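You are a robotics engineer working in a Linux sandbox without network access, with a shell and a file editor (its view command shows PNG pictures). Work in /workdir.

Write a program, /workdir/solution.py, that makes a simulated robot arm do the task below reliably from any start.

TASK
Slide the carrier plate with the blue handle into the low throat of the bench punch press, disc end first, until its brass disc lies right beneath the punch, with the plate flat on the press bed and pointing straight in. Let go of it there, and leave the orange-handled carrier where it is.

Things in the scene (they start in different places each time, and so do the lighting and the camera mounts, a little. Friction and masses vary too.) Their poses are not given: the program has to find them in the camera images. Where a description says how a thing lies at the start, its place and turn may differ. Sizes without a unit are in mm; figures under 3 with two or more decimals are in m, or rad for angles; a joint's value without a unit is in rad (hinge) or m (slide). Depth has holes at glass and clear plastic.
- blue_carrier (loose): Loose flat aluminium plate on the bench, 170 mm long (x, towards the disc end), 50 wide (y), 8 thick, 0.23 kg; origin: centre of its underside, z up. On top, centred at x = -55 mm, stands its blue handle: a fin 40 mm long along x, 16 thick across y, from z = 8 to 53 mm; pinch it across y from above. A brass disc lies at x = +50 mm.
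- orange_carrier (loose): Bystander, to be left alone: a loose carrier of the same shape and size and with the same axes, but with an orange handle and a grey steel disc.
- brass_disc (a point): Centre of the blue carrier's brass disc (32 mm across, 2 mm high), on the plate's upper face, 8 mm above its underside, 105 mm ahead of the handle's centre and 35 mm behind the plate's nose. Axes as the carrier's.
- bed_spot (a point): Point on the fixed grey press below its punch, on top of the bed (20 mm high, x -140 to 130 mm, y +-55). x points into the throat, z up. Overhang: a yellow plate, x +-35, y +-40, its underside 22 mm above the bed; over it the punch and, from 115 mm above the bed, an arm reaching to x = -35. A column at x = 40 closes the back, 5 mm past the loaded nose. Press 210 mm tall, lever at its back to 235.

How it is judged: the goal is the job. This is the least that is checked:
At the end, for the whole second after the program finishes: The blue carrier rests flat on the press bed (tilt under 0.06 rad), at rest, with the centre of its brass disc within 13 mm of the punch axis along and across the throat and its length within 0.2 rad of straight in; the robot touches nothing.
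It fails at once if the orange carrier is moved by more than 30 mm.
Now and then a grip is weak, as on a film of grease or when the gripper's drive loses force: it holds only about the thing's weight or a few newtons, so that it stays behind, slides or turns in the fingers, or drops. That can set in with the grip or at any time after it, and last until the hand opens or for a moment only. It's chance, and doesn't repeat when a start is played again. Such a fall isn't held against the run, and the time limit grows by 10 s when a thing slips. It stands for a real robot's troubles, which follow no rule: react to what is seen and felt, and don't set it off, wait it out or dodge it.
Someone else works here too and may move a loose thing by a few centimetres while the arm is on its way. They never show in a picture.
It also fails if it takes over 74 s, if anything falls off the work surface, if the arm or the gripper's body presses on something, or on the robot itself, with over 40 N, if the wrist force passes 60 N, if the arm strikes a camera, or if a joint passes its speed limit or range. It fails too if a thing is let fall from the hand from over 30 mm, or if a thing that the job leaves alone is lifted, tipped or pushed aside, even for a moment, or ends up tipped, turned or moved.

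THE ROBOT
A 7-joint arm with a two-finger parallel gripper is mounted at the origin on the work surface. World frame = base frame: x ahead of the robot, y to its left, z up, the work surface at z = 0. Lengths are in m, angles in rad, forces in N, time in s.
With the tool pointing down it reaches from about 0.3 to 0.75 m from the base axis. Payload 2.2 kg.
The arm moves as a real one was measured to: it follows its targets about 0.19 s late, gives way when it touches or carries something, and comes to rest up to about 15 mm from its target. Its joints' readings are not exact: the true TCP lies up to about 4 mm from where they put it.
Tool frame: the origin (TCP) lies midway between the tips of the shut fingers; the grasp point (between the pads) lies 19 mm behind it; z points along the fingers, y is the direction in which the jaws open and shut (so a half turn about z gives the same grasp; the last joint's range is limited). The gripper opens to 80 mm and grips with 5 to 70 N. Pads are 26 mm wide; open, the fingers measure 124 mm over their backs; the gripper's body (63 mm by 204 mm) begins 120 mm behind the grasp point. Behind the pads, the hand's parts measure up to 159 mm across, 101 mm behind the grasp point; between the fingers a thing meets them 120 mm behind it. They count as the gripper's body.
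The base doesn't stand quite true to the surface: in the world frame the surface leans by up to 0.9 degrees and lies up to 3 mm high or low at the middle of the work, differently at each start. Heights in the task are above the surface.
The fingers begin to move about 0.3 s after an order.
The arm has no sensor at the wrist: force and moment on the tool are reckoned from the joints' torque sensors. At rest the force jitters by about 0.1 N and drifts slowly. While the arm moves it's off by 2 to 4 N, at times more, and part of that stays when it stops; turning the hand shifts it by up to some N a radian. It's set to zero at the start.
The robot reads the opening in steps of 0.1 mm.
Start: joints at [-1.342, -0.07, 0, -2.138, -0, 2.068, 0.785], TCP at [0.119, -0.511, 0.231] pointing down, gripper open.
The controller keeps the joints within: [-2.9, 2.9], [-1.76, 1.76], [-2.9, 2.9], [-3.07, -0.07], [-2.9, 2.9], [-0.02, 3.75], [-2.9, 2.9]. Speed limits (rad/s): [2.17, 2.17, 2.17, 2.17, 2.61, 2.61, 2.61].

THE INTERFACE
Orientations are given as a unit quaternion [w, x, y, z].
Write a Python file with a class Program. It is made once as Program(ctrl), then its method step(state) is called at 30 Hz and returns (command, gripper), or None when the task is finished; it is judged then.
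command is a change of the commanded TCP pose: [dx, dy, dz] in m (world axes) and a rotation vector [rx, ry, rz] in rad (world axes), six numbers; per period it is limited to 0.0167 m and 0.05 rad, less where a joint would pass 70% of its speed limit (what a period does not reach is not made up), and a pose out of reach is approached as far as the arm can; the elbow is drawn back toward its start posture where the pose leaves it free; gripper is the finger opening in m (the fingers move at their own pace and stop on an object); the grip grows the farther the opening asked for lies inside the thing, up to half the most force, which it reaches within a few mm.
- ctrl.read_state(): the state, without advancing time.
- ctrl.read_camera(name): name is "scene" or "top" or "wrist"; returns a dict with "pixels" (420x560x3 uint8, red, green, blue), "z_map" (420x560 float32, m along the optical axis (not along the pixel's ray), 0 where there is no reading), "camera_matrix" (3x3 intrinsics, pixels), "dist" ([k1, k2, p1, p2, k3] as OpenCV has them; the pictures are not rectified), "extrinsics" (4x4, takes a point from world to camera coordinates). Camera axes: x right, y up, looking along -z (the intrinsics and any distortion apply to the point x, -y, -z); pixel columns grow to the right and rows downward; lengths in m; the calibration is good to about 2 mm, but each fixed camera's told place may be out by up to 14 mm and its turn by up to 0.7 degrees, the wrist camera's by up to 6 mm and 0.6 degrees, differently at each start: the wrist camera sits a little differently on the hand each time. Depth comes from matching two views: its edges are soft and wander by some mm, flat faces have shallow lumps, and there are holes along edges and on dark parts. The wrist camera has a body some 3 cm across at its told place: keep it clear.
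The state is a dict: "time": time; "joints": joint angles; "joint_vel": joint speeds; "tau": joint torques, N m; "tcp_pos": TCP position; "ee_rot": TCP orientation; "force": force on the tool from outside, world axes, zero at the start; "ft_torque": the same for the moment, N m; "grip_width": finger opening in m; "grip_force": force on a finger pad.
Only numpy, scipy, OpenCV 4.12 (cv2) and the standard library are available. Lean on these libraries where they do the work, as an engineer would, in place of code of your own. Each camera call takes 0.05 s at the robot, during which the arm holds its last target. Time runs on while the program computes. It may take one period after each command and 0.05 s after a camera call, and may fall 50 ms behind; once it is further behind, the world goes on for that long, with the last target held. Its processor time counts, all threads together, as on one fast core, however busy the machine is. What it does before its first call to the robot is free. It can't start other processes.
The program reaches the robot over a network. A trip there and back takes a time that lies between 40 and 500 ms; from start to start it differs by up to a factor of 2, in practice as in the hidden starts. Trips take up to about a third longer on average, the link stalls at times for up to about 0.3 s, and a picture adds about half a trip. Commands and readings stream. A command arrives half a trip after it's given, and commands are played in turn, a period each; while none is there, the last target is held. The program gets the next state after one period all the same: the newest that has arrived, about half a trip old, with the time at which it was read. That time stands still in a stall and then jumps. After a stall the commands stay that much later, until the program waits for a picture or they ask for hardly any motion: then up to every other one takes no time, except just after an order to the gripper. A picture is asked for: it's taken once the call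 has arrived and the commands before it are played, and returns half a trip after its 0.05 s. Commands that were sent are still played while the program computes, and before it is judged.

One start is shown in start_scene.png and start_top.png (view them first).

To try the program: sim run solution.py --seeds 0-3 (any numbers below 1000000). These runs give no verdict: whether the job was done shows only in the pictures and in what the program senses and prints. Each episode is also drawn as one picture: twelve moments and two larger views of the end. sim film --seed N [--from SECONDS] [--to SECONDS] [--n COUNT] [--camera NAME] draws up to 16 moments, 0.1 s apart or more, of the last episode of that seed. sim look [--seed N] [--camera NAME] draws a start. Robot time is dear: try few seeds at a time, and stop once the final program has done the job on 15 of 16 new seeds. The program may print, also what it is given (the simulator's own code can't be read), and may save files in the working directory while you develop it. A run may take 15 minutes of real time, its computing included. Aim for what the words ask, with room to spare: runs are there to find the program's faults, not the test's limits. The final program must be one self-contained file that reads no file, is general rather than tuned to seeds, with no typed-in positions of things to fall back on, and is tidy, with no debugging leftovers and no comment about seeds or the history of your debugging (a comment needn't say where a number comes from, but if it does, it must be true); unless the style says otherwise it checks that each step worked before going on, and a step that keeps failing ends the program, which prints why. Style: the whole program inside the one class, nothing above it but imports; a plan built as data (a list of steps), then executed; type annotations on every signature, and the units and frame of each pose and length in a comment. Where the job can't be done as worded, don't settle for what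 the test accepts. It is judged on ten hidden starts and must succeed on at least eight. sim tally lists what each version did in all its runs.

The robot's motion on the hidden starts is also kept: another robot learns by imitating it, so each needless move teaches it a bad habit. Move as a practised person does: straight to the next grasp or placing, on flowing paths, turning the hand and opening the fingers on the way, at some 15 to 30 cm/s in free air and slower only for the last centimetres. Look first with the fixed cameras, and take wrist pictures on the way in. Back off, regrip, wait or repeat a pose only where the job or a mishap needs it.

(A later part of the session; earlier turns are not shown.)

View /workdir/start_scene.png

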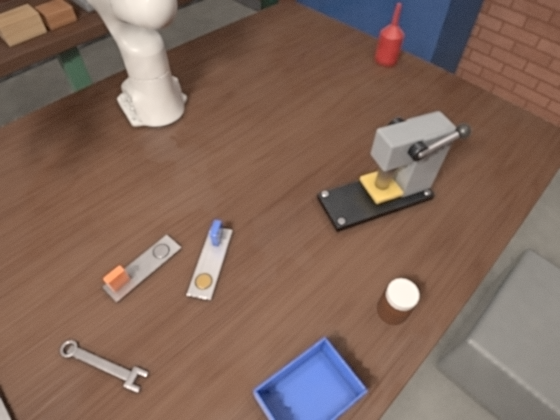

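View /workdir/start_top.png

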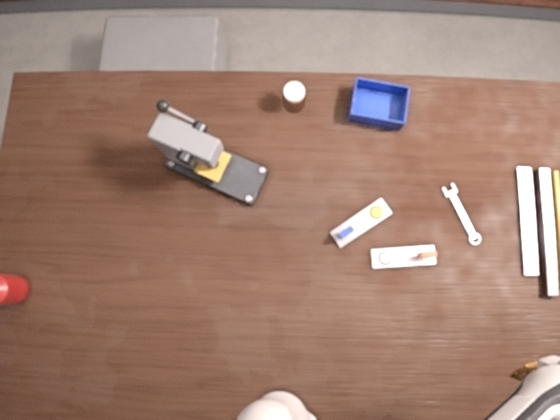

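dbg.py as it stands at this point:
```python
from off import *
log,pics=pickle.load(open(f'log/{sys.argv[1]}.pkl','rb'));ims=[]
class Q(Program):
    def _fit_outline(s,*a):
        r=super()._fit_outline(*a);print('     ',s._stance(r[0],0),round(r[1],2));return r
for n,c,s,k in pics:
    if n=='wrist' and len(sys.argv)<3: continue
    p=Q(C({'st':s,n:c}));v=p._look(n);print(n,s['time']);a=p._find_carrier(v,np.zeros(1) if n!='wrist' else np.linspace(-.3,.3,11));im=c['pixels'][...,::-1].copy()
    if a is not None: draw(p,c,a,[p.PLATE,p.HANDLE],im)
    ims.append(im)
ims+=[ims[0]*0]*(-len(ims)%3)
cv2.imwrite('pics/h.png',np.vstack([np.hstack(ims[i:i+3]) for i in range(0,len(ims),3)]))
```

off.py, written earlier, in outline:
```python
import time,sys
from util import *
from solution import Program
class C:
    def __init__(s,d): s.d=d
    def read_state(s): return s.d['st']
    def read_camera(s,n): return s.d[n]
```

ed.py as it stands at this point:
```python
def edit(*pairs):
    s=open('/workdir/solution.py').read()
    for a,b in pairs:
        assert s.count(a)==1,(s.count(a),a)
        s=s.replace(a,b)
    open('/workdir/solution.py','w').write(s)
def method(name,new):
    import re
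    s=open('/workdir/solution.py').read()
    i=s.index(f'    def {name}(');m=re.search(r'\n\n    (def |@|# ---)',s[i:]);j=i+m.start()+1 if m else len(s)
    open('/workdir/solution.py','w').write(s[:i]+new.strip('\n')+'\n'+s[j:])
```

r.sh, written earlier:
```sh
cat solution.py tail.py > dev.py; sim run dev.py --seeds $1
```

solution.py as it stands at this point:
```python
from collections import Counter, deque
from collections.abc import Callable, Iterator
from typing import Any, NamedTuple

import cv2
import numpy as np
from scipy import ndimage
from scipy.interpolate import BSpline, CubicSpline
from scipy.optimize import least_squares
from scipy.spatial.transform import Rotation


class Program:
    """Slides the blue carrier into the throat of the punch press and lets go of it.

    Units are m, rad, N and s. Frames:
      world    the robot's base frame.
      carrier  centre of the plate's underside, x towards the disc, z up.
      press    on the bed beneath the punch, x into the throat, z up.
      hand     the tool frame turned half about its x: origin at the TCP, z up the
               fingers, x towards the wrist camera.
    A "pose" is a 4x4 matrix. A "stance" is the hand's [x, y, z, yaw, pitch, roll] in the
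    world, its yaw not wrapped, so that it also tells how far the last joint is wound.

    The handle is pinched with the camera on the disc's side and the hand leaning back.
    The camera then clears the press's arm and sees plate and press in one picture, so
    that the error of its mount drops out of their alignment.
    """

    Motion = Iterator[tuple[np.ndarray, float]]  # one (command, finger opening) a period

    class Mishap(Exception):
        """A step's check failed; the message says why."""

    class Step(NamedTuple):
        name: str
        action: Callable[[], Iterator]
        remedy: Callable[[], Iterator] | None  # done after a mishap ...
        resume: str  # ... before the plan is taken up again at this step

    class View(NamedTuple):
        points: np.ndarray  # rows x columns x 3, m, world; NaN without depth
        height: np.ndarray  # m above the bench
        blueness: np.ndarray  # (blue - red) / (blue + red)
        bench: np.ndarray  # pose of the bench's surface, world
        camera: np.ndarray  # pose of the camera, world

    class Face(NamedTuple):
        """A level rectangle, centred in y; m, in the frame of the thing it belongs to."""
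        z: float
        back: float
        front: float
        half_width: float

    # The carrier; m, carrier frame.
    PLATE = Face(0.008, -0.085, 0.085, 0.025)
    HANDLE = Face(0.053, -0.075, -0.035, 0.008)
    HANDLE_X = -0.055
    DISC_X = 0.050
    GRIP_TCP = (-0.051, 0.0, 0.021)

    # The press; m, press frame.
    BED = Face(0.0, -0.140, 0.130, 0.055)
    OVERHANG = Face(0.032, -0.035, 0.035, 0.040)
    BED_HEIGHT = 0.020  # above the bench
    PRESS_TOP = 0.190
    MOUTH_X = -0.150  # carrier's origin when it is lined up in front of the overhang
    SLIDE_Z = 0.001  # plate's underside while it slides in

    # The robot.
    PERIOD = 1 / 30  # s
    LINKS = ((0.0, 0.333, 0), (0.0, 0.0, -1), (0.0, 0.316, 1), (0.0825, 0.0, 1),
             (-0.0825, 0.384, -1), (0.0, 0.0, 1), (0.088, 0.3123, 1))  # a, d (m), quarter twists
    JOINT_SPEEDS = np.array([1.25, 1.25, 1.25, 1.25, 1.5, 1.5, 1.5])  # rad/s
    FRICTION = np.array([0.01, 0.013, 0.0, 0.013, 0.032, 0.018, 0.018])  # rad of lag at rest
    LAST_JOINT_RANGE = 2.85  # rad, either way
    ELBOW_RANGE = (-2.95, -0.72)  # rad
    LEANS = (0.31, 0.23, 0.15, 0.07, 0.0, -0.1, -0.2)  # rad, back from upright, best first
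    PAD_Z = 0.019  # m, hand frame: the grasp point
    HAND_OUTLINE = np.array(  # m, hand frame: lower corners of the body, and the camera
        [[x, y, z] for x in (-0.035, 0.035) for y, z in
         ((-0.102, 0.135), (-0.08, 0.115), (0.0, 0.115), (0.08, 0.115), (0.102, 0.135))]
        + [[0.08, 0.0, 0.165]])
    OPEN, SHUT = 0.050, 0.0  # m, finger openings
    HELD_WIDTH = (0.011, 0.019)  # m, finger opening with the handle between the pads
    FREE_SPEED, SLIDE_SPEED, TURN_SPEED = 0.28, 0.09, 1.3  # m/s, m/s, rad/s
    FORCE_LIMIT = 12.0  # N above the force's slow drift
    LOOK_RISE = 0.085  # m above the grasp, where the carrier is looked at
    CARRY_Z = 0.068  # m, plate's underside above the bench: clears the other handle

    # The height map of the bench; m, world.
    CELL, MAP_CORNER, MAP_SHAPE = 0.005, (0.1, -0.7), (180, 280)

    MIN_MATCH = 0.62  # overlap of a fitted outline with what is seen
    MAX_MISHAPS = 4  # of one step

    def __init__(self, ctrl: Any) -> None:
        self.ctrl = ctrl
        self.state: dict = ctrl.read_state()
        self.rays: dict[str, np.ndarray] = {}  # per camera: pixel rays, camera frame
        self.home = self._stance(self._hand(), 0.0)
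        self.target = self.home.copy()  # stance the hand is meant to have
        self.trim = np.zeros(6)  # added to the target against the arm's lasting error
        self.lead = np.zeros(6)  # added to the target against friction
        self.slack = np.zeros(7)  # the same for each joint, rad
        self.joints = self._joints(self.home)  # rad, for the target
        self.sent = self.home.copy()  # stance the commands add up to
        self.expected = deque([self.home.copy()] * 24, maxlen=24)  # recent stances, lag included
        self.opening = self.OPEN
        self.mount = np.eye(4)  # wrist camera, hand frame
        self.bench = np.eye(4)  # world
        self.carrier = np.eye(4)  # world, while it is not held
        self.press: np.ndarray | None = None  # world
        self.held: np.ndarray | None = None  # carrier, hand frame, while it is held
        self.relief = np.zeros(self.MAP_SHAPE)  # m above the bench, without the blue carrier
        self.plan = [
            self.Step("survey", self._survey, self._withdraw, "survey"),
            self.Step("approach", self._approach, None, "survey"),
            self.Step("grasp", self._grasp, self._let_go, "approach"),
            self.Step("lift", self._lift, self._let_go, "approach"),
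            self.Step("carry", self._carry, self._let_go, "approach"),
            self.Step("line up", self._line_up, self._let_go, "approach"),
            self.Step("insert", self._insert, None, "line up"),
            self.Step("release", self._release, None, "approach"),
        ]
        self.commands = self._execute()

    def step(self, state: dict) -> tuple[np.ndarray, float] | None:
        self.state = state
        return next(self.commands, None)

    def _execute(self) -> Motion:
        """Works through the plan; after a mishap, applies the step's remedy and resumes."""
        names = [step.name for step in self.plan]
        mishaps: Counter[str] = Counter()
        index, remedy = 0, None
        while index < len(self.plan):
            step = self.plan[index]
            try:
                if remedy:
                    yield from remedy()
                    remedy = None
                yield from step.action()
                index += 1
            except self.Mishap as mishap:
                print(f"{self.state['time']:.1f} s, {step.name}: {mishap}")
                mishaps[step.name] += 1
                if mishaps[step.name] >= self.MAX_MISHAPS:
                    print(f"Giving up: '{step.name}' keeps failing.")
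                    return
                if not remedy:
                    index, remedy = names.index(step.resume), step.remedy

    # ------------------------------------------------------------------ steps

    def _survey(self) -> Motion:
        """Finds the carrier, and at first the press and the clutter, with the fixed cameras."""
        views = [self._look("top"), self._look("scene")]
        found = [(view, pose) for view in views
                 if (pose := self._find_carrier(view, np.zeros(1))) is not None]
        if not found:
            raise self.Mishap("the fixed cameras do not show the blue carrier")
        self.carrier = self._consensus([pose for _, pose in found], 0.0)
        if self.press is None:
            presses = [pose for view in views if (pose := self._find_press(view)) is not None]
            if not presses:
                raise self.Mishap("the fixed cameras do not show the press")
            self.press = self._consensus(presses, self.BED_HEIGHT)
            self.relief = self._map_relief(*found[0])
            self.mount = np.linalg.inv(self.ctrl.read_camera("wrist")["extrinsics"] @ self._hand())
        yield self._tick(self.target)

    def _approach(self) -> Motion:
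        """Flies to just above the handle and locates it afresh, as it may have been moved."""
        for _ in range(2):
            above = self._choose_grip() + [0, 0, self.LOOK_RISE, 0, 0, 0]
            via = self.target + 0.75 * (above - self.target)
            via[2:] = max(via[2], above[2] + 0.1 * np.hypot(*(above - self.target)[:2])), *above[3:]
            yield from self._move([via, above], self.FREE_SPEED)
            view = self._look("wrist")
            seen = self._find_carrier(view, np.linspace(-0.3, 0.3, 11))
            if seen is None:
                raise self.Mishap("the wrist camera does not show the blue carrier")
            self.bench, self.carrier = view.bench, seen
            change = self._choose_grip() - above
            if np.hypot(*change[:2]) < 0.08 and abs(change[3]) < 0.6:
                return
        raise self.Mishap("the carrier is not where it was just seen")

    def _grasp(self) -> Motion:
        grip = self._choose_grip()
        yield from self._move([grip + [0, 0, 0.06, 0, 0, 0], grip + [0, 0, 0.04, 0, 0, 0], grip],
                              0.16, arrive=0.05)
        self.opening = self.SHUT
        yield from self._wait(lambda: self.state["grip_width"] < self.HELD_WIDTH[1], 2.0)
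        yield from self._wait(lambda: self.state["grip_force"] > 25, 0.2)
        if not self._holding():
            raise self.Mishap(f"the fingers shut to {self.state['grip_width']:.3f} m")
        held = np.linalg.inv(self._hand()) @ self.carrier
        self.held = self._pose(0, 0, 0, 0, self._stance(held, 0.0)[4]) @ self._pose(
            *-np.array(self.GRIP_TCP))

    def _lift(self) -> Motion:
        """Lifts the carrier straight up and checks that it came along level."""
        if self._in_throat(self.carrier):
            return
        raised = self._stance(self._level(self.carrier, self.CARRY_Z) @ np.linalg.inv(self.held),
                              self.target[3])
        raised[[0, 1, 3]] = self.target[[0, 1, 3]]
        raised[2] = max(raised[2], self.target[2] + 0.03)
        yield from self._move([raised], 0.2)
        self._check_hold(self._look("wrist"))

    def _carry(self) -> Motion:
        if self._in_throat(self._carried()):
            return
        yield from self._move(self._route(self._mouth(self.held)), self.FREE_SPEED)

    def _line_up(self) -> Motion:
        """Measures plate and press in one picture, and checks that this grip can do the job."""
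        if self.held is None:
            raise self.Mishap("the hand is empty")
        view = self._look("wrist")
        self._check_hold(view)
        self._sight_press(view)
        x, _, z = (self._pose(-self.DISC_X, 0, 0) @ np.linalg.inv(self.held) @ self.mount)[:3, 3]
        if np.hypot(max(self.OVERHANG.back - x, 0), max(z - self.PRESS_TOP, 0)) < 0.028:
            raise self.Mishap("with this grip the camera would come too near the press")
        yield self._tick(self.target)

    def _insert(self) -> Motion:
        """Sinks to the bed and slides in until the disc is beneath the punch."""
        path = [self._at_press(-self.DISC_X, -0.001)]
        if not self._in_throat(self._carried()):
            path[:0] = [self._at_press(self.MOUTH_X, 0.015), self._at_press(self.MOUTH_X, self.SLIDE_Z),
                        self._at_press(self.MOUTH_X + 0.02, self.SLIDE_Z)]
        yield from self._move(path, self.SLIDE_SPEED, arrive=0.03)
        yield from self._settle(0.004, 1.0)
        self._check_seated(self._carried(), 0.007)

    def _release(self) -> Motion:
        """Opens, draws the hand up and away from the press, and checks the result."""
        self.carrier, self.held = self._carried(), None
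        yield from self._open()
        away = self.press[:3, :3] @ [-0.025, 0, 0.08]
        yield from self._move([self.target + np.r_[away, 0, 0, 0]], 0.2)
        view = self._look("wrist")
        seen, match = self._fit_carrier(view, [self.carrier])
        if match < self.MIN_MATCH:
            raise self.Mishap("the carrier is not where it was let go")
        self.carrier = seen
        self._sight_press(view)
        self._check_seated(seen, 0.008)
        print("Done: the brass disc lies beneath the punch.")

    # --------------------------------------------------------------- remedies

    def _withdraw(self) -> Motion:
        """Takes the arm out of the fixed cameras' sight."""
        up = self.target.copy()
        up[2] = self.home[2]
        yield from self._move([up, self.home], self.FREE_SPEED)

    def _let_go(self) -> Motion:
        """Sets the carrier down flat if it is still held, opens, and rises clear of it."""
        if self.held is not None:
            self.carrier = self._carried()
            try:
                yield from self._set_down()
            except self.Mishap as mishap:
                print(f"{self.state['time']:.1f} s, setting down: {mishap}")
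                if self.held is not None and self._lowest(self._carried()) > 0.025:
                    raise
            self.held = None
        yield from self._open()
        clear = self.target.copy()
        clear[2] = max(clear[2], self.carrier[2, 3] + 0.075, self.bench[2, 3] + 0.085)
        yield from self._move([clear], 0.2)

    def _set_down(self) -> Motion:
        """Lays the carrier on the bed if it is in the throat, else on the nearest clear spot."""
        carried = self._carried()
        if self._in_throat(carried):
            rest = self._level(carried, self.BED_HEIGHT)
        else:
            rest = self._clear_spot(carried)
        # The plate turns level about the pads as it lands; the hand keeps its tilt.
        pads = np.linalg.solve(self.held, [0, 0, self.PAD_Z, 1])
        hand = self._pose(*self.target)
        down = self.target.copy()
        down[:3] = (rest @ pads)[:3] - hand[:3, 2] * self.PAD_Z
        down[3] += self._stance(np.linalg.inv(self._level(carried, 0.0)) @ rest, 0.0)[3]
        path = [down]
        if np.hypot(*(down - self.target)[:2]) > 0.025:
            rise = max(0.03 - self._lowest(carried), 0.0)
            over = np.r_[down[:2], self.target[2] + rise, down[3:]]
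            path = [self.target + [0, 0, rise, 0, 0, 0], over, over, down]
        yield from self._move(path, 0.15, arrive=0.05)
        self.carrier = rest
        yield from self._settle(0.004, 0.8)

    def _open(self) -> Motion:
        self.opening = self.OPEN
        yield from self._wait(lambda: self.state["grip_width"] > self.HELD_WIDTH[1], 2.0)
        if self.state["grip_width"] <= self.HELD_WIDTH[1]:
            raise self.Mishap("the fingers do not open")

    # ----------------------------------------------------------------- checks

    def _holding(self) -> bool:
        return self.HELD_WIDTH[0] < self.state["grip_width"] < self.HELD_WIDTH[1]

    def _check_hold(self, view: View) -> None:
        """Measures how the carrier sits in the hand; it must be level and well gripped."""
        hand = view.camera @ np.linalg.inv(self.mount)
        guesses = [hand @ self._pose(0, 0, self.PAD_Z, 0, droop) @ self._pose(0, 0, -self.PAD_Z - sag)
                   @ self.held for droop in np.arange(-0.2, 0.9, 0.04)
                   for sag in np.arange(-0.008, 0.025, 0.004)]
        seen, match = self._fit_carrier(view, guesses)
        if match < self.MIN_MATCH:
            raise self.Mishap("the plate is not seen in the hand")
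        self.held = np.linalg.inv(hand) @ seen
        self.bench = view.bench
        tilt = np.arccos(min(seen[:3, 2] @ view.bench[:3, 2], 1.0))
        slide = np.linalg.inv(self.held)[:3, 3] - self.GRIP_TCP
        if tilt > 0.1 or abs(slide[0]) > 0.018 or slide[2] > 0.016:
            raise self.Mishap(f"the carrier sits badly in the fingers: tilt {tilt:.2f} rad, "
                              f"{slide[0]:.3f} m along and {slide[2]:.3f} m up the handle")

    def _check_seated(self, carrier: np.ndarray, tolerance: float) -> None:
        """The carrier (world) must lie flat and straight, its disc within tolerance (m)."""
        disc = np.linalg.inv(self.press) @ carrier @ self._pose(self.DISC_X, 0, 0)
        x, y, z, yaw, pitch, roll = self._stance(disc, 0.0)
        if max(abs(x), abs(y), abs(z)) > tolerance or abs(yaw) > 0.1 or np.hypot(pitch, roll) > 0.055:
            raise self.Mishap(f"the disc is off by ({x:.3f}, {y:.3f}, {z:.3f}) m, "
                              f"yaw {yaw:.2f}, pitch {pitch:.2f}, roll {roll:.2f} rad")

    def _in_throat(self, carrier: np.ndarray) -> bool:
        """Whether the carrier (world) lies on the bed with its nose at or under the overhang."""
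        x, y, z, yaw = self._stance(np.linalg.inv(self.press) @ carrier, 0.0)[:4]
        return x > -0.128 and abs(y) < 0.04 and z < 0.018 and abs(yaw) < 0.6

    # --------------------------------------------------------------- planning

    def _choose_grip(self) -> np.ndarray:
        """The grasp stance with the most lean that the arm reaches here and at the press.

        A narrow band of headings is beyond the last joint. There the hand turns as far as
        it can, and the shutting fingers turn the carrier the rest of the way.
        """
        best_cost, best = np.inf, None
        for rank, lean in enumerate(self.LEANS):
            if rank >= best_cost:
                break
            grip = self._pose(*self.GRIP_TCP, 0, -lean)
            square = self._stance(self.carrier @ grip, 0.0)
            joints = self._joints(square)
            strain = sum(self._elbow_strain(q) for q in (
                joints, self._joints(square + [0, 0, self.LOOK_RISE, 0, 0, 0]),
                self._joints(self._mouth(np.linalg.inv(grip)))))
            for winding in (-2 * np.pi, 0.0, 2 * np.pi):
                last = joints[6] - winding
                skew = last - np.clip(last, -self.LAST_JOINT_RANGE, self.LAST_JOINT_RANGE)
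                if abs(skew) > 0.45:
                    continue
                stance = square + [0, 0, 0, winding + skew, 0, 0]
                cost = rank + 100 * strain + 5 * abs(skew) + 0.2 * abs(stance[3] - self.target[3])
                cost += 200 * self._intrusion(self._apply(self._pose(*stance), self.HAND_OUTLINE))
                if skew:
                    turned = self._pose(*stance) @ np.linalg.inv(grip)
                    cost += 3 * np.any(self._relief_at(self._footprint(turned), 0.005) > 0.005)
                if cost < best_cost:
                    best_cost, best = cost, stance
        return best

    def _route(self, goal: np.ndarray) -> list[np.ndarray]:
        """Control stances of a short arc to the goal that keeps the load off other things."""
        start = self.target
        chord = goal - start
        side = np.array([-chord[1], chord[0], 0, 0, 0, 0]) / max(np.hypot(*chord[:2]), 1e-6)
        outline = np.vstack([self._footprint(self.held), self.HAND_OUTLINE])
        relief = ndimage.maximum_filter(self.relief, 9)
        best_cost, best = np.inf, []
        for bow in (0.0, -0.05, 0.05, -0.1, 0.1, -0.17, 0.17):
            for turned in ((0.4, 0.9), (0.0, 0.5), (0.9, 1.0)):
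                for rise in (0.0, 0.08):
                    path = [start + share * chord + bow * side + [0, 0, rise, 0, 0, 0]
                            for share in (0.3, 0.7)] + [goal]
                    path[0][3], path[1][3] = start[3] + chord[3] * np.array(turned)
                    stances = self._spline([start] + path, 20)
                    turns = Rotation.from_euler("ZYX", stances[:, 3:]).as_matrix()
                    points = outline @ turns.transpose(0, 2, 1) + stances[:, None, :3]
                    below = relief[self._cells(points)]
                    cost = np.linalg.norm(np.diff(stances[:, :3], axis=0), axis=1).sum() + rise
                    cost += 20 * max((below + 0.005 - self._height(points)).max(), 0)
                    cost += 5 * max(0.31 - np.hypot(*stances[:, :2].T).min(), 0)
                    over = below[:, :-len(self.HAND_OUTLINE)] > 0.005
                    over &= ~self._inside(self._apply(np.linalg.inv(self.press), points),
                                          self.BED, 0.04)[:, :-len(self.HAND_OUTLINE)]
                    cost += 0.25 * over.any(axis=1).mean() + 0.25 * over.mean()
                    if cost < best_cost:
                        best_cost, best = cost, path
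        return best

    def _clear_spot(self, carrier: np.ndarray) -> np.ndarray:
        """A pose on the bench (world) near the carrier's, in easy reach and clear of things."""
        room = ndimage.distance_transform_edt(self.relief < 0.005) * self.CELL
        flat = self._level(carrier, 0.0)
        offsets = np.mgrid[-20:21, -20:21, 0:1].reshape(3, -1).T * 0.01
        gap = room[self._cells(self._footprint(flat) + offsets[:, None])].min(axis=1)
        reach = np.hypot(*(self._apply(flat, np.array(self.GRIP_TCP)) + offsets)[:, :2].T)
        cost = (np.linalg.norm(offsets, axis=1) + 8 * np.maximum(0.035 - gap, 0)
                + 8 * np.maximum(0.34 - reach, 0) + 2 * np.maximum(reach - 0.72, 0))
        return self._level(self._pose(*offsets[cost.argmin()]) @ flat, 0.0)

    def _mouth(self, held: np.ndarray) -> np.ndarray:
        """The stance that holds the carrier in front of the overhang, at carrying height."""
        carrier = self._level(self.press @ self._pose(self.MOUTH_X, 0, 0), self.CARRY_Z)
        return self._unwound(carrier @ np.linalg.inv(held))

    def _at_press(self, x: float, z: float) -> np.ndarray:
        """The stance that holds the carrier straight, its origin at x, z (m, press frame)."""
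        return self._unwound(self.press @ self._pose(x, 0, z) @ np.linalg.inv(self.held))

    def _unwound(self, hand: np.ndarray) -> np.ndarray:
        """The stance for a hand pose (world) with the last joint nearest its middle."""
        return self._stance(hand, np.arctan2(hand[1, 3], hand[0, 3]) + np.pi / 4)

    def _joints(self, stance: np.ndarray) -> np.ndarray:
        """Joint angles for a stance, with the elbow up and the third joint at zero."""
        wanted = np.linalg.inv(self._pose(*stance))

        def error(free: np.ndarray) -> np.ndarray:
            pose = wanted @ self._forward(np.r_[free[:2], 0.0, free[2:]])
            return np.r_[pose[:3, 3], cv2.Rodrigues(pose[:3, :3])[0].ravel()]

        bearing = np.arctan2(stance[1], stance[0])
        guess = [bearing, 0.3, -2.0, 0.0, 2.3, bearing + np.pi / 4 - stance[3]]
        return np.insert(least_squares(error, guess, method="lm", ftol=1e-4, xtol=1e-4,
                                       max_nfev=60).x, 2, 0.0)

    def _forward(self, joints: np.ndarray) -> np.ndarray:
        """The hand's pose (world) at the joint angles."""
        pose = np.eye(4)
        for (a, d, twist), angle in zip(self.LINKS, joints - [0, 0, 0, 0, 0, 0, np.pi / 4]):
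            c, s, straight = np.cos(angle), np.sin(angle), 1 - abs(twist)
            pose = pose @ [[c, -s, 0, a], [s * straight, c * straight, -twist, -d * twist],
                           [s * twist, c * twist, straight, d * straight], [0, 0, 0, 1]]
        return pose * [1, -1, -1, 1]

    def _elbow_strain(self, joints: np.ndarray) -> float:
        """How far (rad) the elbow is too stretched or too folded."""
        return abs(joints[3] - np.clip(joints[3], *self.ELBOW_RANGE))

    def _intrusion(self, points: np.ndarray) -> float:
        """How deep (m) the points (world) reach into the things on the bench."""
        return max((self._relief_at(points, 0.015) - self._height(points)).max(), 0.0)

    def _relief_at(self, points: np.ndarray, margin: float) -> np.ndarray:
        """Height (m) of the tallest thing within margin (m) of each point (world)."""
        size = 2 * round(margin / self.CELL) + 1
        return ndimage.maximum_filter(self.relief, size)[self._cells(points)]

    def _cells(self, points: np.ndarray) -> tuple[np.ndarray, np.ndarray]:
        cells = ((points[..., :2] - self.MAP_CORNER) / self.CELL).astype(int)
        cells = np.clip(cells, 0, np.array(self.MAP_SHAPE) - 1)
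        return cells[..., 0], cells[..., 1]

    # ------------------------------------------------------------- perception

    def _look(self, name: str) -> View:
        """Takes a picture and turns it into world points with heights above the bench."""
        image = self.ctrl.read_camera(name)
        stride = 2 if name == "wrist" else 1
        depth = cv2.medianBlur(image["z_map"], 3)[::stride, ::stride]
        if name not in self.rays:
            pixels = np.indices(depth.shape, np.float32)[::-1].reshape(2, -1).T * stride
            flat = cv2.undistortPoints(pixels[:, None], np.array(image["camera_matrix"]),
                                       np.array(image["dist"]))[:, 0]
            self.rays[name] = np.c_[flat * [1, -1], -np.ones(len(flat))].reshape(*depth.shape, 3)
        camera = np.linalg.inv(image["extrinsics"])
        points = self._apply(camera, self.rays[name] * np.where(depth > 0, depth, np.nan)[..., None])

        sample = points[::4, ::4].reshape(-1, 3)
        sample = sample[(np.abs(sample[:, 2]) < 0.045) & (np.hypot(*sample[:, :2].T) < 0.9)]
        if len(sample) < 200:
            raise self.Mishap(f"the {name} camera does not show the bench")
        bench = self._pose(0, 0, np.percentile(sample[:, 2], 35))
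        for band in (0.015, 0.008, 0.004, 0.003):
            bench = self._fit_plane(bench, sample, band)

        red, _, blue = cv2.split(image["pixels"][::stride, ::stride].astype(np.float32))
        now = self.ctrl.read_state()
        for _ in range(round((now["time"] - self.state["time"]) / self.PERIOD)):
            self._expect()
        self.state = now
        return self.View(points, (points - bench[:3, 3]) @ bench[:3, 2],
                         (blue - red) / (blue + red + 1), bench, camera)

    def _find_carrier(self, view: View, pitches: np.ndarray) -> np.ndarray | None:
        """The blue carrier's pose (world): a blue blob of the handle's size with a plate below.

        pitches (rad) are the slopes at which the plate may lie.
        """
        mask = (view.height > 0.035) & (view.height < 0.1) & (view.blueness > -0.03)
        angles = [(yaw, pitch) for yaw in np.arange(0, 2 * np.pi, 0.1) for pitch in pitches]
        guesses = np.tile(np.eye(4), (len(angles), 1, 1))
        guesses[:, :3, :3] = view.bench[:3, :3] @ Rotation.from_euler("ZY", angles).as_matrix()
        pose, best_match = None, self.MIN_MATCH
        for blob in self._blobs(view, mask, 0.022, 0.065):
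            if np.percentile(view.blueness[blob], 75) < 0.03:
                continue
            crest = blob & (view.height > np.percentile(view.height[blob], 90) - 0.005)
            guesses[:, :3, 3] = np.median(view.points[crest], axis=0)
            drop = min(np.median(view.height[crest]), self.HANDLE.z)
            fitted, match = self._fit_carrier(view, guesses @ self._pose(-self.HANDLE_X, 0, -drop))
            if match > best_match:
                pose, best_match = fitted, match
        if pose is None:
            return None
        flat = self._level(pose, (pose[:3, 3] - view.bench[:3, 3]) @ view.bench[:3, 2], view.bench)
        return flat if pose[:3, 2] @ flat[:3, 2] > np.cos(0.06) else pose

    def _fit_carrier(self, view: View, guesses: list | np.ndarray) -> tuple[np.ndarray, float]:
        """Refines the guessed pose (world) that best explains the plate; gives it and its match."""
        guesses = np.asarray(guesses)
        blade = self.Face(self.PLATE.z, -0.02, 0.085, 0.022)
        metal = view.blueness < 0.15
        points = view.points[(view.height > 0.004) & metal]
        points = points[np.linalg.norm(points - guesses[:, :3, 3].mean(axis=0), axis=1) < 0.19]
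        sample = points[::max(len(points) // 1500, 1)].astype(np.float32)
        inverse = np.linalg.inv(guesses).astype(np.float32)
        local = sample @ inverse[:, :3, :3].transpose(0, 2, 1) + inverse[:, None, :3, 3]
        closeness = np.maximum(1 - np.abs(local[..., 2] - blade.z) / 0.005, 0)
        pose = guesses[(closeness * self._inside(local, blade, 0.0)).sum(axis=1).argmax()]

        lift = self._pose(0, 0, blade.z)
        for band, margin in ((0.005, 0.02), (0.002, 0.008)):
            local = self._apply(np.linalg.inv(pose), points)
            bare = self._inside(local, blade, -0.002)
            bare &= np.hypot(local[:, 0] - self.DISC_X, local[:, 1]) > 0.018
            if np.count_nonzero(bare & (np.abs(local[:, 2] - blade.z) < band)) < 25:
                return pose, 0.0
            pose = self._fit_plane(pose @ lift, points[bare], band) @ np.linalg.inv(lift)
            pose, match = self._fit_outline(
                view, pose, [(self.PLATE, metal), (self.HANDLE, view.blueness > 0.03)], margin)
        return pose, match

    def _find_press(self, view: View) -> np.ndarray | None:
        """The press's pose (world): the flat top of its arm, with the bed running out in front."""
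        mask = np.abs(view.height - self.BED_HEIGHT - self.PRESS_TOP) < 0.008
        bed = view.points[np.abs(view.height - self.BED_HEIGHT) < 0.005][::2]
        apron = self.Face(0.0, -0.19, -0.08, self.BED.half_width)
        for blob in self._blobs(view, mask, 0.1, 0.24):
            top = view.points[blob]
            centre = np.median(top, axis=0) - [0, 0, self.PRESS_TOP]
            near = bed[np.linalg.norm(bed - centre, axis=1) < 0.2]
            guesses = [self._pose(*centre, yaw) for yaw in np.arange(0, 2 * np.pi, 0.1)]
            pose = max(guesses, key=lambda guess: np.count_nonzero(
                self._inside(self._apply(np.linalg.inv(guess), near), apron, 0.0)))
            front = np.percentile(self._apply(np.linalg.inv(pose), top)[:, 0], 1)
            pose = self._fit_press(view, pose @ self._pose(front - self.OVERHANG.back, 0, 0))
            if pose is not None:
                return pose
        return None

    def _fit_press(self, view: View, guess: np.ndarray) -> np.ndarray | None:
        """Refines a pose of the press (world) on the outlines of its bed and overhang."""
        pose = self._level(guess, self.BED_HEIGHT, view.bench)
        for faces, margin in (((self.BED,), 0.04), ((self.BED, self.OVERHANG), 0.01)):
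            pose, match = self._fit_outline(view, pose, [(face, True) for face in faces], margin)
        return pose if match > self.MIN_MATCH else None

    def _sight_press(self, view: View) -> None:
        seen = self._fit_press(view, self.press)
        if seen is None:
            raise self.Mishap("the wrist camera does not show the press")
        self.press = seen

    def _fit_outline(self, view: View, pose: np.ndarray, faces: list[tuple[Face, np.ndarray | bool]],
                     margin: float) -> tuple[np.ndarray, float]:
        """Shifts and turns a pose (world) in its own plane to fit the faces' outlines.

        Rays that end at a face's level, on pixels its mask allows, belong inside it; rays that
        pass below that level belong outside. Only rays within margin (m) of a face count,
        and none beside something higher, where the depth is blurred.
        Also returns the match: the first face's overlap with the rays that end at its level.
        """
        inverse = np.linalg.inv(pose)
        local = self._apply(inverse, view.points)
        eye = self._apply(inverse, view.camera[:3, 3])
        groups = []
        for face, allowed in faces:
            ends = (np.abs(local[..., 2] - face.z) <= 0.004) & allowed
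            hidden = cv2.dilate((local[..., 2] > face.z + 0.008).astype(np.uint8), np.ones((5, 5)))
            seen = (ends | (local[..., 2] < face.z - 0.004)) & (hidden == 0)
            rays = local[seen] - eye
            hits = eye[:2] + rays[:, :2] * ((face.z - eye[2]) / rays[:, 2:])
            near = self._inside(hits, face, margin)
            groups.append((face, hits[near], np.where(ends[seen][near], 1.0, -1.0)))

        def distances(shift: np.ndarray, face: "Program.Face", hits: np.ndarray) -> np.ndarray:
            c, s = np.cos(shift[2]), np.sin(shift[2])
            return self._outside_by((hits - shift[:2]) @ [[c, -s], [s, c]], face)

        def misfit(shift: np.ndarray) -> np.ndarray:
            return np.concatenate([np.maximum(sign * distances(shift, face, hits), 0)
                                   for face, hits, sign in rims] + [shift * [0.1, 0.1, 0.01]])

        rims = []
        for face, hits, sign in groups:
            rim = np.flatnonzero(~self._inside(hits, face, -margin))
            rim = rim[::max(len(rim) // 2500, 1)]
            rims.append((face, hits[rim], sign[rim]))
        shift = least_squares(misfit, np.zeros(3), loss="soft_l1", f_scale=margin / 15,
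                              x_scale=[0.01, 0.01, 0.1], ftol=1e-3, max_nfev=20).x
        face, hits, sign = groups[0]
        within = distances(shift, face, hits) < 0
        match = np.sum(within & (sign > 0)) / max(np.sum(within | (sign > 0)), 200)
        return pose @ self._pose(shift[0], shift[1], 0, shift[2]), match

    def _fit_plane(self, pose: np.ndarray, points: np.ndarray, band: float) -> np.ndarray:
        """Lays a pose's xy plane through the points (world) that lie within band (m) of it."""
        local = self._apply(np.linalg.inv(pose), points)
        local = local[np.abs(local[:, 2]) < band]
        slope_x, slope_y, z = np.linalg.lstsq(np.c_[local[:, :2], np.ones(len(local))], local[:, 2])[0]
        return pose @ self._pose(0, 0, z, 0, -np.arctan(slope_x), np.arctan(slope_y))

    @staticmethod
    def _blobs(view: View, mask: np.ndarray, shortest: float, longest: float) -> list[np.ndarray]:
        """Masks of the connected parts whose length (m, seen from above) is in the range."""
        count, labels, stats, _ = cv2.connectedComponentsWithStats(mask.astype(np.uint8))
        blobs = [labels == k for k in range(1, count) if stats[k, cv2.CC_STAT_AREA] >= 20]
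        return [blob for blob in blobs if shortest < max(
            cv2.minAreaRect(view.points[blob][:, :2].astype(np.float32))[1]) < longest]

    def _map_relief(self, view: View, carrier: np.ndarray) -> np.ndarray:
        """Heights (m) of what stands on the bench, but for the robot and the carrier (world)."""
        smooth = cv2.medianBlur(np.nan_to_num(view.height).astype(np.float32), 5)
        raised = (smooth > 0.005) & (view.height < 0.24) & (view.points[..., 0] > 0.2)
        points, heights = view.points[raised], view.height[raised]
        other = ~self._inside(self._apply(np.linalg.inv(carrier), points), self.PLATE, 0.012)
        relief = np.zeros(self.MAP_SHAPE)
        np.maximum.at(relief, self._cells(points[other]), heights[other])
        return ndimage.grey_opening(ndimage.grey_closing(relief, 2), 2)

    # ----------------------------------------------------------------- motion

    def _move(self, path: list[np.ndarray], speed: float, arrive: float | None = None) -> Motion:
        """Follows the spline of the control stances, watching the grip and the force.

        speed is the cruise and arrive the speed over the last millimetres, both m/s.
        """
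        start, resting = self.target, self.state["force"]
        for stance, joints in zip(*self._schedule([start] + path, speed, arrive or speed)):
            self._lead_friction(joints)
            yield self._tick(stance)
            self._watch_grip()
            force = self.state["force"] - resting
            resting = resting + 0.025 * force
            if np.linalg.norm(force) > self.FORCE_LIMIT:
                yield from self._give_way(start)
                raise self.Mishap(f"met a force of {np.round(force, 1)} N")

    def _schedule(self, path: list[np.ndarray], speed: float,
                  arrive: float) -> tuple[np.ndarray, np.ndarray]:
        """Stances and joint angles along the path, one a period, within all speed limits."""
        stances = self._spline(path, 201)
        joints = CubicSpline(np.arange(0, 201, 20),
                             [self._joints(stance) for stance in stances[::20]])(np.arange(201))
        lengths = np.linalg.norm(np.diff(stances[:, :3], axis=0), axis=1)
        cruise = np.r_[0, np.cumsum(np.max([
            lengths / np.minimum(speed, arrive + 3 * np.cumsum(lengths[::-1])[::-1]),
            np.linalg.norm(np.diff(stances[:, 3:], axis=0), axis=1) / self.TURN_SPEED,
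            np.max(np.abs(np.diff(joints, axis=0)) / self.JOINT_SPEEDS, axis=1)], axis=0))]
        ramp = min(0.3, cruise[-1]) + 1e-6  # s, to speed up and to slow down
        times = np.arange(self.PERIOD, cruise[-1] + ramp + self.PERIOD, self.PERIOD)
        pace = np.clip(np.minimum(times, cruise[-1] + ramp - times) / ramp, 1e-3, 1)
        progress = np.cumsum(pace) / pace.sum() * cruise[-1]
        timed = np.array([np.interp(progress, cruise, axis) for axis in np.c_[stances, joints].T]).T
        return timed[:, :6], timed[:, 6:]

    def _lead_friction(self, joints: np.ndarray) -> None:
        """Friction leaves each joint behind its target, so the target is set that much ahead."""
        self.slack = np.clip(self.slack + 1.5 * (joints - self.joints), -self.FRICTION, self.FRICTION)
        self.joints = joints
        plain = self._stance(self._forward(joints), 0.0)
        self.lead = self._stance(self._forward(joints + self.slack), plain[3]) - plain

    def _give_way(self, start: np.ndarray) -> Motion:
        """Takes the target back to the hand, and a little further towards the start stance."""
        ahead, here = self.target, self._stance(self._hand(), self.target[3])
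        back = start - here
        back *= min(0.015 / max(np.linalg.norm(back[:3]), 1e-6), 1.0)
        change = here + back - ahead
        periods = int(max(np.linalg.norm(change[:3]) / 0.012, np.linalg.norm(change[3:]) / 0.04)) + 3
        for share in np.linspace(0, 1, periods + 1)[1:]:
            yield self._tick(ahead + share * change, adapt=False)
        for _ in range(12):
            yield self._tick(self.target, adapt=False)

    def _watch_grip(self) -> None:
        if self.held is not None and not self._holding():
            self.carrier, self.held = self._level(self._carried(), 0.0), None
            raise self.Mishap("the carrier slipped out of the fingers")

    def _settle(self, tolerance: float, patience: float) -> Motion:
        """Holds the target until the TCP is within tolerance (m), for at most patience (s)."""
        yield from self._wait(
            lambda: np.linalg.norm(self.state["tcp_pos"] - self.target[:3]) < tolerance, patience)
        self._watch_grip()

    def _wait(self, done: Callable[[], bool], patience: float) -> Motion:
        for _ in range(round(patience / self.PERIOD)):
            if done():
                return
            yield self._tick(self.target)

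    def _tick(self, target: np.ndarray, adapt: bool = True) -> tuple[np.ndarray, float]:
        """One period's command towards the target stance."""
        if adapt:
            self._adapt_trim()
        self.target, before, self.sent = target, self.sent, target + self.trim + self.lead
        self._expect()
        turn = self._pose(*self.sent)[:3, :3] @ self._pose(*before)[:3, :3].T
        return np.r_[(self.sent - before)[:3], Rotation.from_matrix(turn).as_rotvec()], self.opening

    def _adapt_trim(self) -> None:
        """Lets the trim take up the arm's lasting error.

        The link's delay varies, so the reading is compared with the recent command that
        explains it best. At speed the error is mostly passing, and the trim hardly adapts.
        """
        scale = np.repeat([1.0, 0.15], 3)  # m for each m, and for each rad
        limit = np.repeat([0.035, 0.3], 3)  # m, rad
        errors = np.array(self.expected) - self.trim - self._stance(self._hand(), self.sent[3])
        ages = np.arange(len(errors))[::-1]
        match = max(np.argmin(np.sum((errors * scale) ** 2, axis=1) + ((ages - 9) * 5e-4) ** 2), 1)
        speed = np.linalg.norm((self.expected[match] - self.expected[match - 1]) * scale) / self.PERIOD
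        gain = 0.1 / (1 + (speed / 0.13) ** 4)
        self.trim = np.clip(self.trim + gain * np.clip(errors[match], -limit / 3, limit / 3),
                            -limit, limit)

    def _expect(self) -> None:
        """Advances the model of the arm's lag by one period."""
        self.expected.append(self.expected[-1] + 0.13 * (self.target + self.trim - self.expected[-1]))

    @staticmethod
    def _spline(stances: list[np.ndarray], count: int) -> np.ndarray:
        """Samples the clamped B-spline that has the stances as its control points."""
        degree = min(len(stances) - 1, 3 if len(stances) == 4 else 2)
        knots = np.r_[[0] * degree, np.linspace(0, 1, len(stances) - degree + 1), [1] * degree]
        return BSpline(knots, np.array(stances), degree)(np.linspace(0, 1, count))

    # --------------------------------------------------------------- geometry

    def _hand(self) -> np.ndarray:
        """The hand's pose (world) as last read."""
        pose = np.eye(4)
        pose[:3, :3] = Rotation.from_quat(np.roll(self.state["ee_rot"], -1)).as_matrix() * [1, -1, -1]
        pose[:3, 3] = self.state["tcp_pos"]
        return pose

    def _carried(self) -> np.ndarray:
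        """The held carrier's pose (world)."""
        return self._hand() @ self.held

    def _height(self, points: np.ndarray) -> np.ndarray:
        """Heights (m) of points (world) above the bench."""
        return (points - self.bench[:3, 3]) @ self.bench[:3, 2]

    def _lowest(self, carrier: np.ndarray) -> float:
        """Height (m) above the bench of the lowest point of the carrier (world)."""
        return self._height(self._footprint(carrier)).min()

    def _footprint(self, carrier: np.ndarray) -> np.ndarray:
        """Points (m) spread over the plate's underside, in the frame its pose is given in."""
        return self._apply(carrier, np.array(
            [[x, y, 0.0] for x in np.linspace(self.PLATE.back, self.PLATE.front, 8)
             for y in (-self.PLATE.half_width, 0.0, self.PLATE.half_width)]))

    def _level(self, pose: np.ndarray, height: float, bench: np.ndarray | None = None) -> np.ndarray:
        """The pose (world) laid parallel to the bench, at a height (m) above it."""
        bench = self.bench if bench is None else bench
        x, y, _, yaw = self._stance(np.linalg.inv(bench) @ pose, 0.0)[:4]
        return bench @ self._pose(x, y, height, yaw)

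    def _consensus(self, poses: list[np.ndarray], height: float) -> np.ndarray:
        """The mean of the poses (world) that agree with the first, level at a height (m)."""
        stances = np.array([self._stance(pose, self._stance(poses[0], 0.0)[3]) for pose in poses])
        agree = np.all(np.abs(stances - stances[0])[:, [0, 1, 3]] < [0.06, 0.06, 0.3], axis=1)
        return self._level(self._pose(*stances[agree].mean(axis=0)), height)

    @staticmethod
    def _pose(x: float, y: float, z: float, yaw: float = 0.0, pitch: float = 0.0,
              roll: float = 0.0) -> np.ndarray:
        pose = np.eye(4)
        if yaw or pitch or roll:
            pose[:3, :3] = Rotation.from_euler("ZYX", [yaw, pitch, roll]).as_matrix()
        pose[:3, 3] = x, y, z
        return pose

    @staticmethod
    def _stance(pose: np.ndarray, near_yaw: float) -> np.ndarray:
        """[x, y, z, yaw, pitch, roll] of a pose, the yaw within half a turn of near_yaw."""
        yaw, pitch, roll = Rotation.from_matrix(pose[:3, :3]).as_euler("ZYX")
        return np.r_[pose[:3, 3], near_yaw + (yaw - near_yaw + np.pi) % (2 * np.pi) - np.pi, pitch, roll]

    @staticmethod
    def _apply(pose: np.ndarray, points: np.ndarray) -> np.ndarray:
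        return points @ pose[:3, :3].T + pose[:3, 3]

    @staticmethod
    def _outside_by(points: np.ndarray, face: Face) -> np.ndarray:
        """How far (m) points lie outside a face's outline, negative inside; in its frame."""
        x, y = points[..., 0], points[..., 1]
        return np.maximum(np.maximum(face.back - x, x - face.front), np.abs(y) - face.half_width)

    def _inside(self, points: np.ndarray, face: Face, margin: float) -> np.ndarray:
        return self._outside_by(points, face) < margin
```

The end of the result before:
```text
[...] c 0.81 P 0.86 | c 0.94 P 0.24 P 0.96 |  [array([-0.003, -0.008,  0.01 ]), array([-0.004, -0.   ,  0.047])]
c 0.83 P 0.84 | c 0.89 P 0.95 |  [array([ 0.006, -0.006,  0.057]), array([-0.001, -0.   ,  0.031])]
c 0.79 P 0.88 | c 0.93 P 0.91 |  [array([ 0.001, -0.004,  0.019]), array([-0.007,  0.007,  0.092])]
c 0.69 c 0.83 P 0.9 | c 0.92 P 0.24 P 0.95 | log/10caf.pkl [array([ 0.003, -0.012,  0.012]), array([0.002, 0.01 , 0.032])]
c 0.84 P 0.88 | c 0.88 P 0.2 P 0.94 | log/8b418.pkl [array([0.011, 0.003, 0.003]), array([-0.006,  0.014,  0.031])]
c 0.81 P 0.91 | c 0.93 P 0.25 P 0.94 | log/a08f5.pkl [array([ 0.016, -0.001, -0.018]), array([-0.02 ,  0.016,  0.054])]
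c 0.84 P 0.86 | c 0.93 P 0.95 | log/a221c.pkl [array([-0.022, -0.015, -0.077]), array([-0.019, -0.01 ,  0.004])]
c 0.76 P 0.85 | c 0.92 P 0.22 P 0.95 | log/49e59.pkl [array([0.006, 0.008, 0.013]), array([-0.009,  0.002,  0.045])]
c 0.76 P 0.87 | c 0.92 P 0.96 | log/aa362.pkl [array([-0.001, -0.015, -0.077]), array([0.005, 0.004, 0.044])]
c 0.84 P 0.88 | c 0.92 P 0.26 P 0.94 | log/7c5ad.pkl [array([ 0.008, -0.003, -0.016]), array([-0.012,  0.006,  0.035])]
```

```bash
cd /workdir; python3 dbg.py 10caf; cat > o3.py <<'E'
from off import *
for f in sys.argv[1:]:
    log,pics=pickle.load(open(f'log/{f}.pkl','rb'));W=[x for x in pics if x[0]=='wrist']
    mount=np.linalg.inv(W[0][1]['extrinsics']@pose(log[0]['st'])@np.diag([1,-1,-1,1]))
    for n,c,s,k in W[1:]:
        l=log[k-1]
        if l['held'] is None: continue
        p=Program(C({'st':s,n:c}));p.mount=mount;p.held=l['held'];v=p._look(n)
        try: p._check_hold(v)
        except Exception as e: print(e)
        print(f,l['cur'],(p._stance(np.linalg.inv(p.held),0)*1e3).round())
E
python3 o3.py 7c5ad 10caf a221c
```

```text
top 0.2667
      [ 0.837 -0.254 -0.    -1.664 -0.01  -0.026] 0.7
      [ 0.838 -0.254  0.    -1.651 -0.     0.01 ] 0.69
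      [ 0.667 -0.118  0.001 -2.606 -0.024  0.023] 0.81
      [ 0.666 -0.119  0.001 -2.607 -0.029  0.024] 0.83
scene 0.675
      [ 0.658 -0.111  0.003 -2.577  0.031 -0.046] 0.89
      [ 0.658 -0.11   0.003 -2.595  0.032 -0.035] 0.92
7c5ad lift [ -49.    1.   24.   26. -321.   -7.]
7c5ad carry [ -49.    1.   24.   29. -321.   -7.]
7c5ad insert [ -54.    1.   26.  -22. -312.   -6.]
7c5ad insert [ -54.    1.   26.    2. -308.  -10.]
10caf lift [ -48.    1.   19.   -5. -172.    6.]
10caf carry [ -48.    1.   19.   -7. -173.    7.]
10caf insert [ -52.    1.   22.   20. -306.  -11.]
a221c lift [ -50.   -4.   26.    5. -323.   -5.]
a221c carry [ -50.   -4.   26.    6. -324.   -3.]
a221c insert [ -50.   -4.   26.    7. -322.   -4.]
```

```bash
cd /workdir; python3 - <<'E'
from ed import *
edit(('''        found = [(view, pose) for view in views
                 if (pose := self._find_carrier(view, np.zeros(1))) is not None]
        if not found:
            raise self.Mishap("the fixed cameras do not show the blue carrier")
        self.carrier = self._consensus([pose for _, pose in found], 0.0)
        if self.press is None:
            presses = [pose for view in views if (pose := self._find_press(view)) is not None]
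            if not presses:
                raise self.Mishap("the fixed cameras do not show the press")
            self.press = self._consensus(presses, self.BED_HEIGHT)
            self.relief = self._map_relief(*found[0])
''','''        carriers = [fit for view in views for fit in self._find_carriers(view, np.zeros(1))]
        self.carrier = self._level(self._consensus(carriers, "the blue carrier"), 0.0)
        if self.press is None:
            presses = [fit for view in views for fit in self._find_presses(view)]
            self.press = self._level(self._consensus(presses, "the press"), self.BED_HEIGHT)
            self.relief = self._map_relief(views[0])
'''),
('''            seen = self._find_carrier(view, np.linspace(-0.3, 0.3, 11))
            if seen is None:
                raise self.Mishap("the wrist camera does not show the blue carrier")
            self.bench, self.carrier = view.bench, seen
''','''            seen = self._consensus(self._find_carriers(view, np.linspace(-0.3, 0.3, 11)),
                                   "the blue carrier")
            self.bench = view.bench
            flat = self._level(seen, self._height(seen[:3, 3]))
            self.carrier = flat if self._tilt(seen) < 0.06 else seen
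'''),
('''        seen, match = self._fit_carrier(view, [self.carrier])
        if match < self.MIN_MATCH:
            raise self.Mishap("the carrier is not where it was let go")
        self.carrier = seen
        self._sight_press(view)
        self._check_seated(seen, 0.008)
''','''        self._sight_press(view)
        self.carrier = self._consensus([self._fit_carrier(view, [self.carrier])], "the blue carrier")
        self._check_seated(self.carrier, 0.008)
'''),
('''        seen, match = self._fit_carrier(view, guesses)
        if match < self.MIN_MATCH:
            raise self.Mishap("the plate is not seen in the hand")
''','''        seen = self._consensus([self._fit_carrier(view, guesses)], "the plate in the hand")
'''),
('tilt = np.arccos(min(seen[:3, 2] @ view.bench[:3, 2], 1.0))','tilt = self._tilt(seen)'),
('''    def _lowest(''','''    def _tilt(self, pose: np.ndarray) -> float:
        """Angle (rad) between the bench and the xy plane of a pose (world)."""
        return np.arccos(min(pose[:3, 2] @ self.bench[:3, 2], 1.0))

    def _lowest('''),
('''    class Face(NamedTuple):''','''    class Fit(NamedTuple):
        pose: np.ndarray  # world
        match: float  # overlap of the fitted outline with what is seen, 0 to 1

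    class Face(NamedTuple):'''),
('MIN_MATCH = 0.62  # overlap of a fitted outline with what is seen','MIN_MATCH = 0.62  # of a fit that is believed\n    REACH = 0.83  # m from the base axis: no handle is sought farther out'),
('guesses: list | np.ndarray) -> tuple[np.ndarray, float]:\n        """Refines the guessed pose (world) that best explains the plate; gives it and its match."""','guesses: list[np.ndarray] | np.ndarray) -> Fit:\n        """Refines that one of the guessed poses (world) which best explains the plate."""'),
('return pose, 0.0','return self.Fit(pose, 0.0)'),
('margin)\n        return pose, match','margin)\n        return self.Fit(pose, match)'),
('margin: float) -> tuple[np.ndarray, float]:','margin: float) -> Fit:'),
('return pose @ self._pose(shift[0], shift[1], 0, shift[2]), match','return self.Fit(pose @ self._pose(shift[0], shift[1], 0, shift[2]), match)'),
("Also returns the match: the first face's overlap with the rays that end at its level.","The match is that of the first face."),
('view: View, carrier: np.ndarray) -> np.ndarray:\n        """Heights (m) of what stands on the bench, but for the robot and the carrier (world)."""','view: View) -> np.ndarray:\n        """Heights (m) of what stands on the bench, but for the robot and the blue carrier."""'),
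('np.linalg.inv(carrier), points), self.PLATE, 0.012)','np.linalg.inv(self.carrier), points), self.PLATE, 0.02)'),
)
method('_find_carrier','''
    def _find_carriers(self, view: View, pitches: np.ndarray) -> Iterator[Fit]:
        """Fits a carrier to each blue blob of the handle's size, trying the pitches (rad)."""
        mask = (view.height > 0.035) & (view.height < 0.1) & (view.blueness > -0.03)
        angles = [(yaw, pitch) for yaw in np.arange(0, 2 * np.pi, 0.1) for pitch in pitches]
        guesses = np.tile(np.eye(4), (len(angles), 1, 1))
        guesses[:, :3, :3] = view.bench[:3, :3] @ Rotation.from_euler("ZY", angles).as_matrix()
        for blob in self._blobs(view, mask, 0.022, 0.065):
            crest = blob & (view.height > np.percentile(view.height[blob], 90) - 0.005)
            guesses[:, :3, 3] = top = np.median(view.points[crest], axis=0)
            if np.percentile(view.blueness[blob], 75) > 0.03 and np.hypot(*top[:2]) < self.REACH:
                drop = min(np.median(view.height[crest]), self.HANDLE.z)
                yield self._fit_carrier(view, guesses @ self._pose(-self.HANDLE_X, 0, -drop))
''')
method('_find_press','''
    def _find_presses(self, view: View) -> Iterator[Fit]:
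        """Fits a press to each blob like the top of its arm, the bed running out in front."""
        mask = np.abs(view.height - self.BED_HEIGHT - self.PRESS_TOP) < 0.008
        bed = view.points[np.abs(view.height - self.BED_HEIGHT) < 0.005][::2]
        apron = self.Face(0.0, -0.19, -0.08, self.BED.half_width)  # from the top's centre
        for blob in self._blobs(view, mask, 0.1, 0.24):
            top = view.points[blob]
            centre = np.median(top, axis=0) - [0, 0, self.PRESS_TOP]
            near = bed[np.linalg.norm(bed - centre, axis=1) < 0.2]
            guesses = [self._pose(*centre, yaw) for yaw in np.arange(0, 2 * np.pi, 0.1)]
            pose = max(guesses, key=lambda guess: np.count_nonzero(
                self._inside(self._apply(np.linalg.inv(guess), near), apron, 0.0)))
            front = np.percentile(self._apply(np.linalg.inv(pose), top)[:, 0], 1)
            yield self._fit_press(view, pose @ self._pose(front - self.OVERHANG.back, 0, 0))
''')
method('_fit_press','''
    def _fit_press(self, view: View, guess: np.ndarray) -> Fit:
        """Refines a pose of the press (world) on the outlines of its bed and overhang."""
        pose = self._level(guess, self.BED_HEIGHT, view.bench)
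        pose, _ = self._fit_outline(view, pose, [(self.BED, True)], 0.04)
        return self._fit_outline(view, pose, [(self.BED, True), (self.OVERHANG, True)], 0.01)
''')
method('_sight_press','''
    def _sight_press(self, view: View) -> None:
        self.press = self._consensus([self._fit_press(view, self.press)], "the press")
''')
s=open('solution.py').read();i=s.index('    def _consensus');j=s.index('    @staticmethod',i);s=s[:i]+s[j:]
s=s.replace('''    def _fit_outline(''','''    def _consensus(self, fits: Iterable[Fit], what: str) -> np.ndarray:
        """The mean pose (world) of the best fit and the good ones that agree with it."""
        good = sorted((fit for fit in fits if fit.match > self.MIN_MATCH), key=lambda fit: -fit.match)
        if not good:
            raise self.Mishap(f"{what} is not to be seen")
        best = self._stance(good[0].pose, 0.0)
        stances = np.array([self._stance(fit.pose, best[3]) for fit in good])
        agree = np.all(np.abs(stances - best) < np.repeat([0.06, 0.3], 3), axis=1)
        return self._pose(*stances[agree].mean(axis=0))

    def _fit_outline(''').replace('Callable, Iterator','Callable, Iterable, Iterator')
open('solution.py','w').write(s)
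E
sh r.sh 14,23
```

```text
seed 14: ran (17.18 s, 0.53 s of it while the program computed)
  peaks (forces smoothed over 0.04 s; joint_speed as a share of its limit): {'wrist_N': 6.0, 'joint_speed': 0.64}
  printed:
      hold lift [ -47.    1.   26.   15. -318.   -2.]
      hold line up [ -47.    1.   26.   13. -319.   -5.]
      seated [ 5.7 -2.5  1.3 -6.5 -7.  -4.4]
      seated [  4.9  -3.6   0.7 -19.8 -10.5   1.7]
    Done: the brass disc lies beneath the punch.
      log daa5b survey@0.0 approach@1.0 grasp@4.1 lift@6.1 carry@7.0 line up@10.6 insert@10.9 release@14.1
seed 23: ran (18.55 s, 0.59 s of it while the program computed)
  peaks (forces smoothed over 0.04 s; joint_speed as a share of its limit): {'wrist_N': 5.39, 'joint_speed': 0.51}; upsets: ['blue_carrier was moved 27 mm at 4.7 s']
  printed:
      hold lift [ -49.    1.   12.  -17. -242.    3.]
      hold line up [ -48.    1.   12.  -16. -243.    3.]
      seated [-0.1  3.7  2.5 17.3 -4.5 -2.4]
      seated [ 2.3 -1.3 -0.2 26.2  0.1 -0.6]
    Done: the brass disc lies beneath the punch.
      log 8cef2 survey@0.0 approach@1.3 grasp@6.2 lift@8.5 carry@9.8 line up@12.4 insert@13.1 release@15.3
seed 14 drawn, picture: /workdir/pics/film_19_14.png
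seed 23 drawn, picture: /workdir/pics/film_19_23.png
2 run
```

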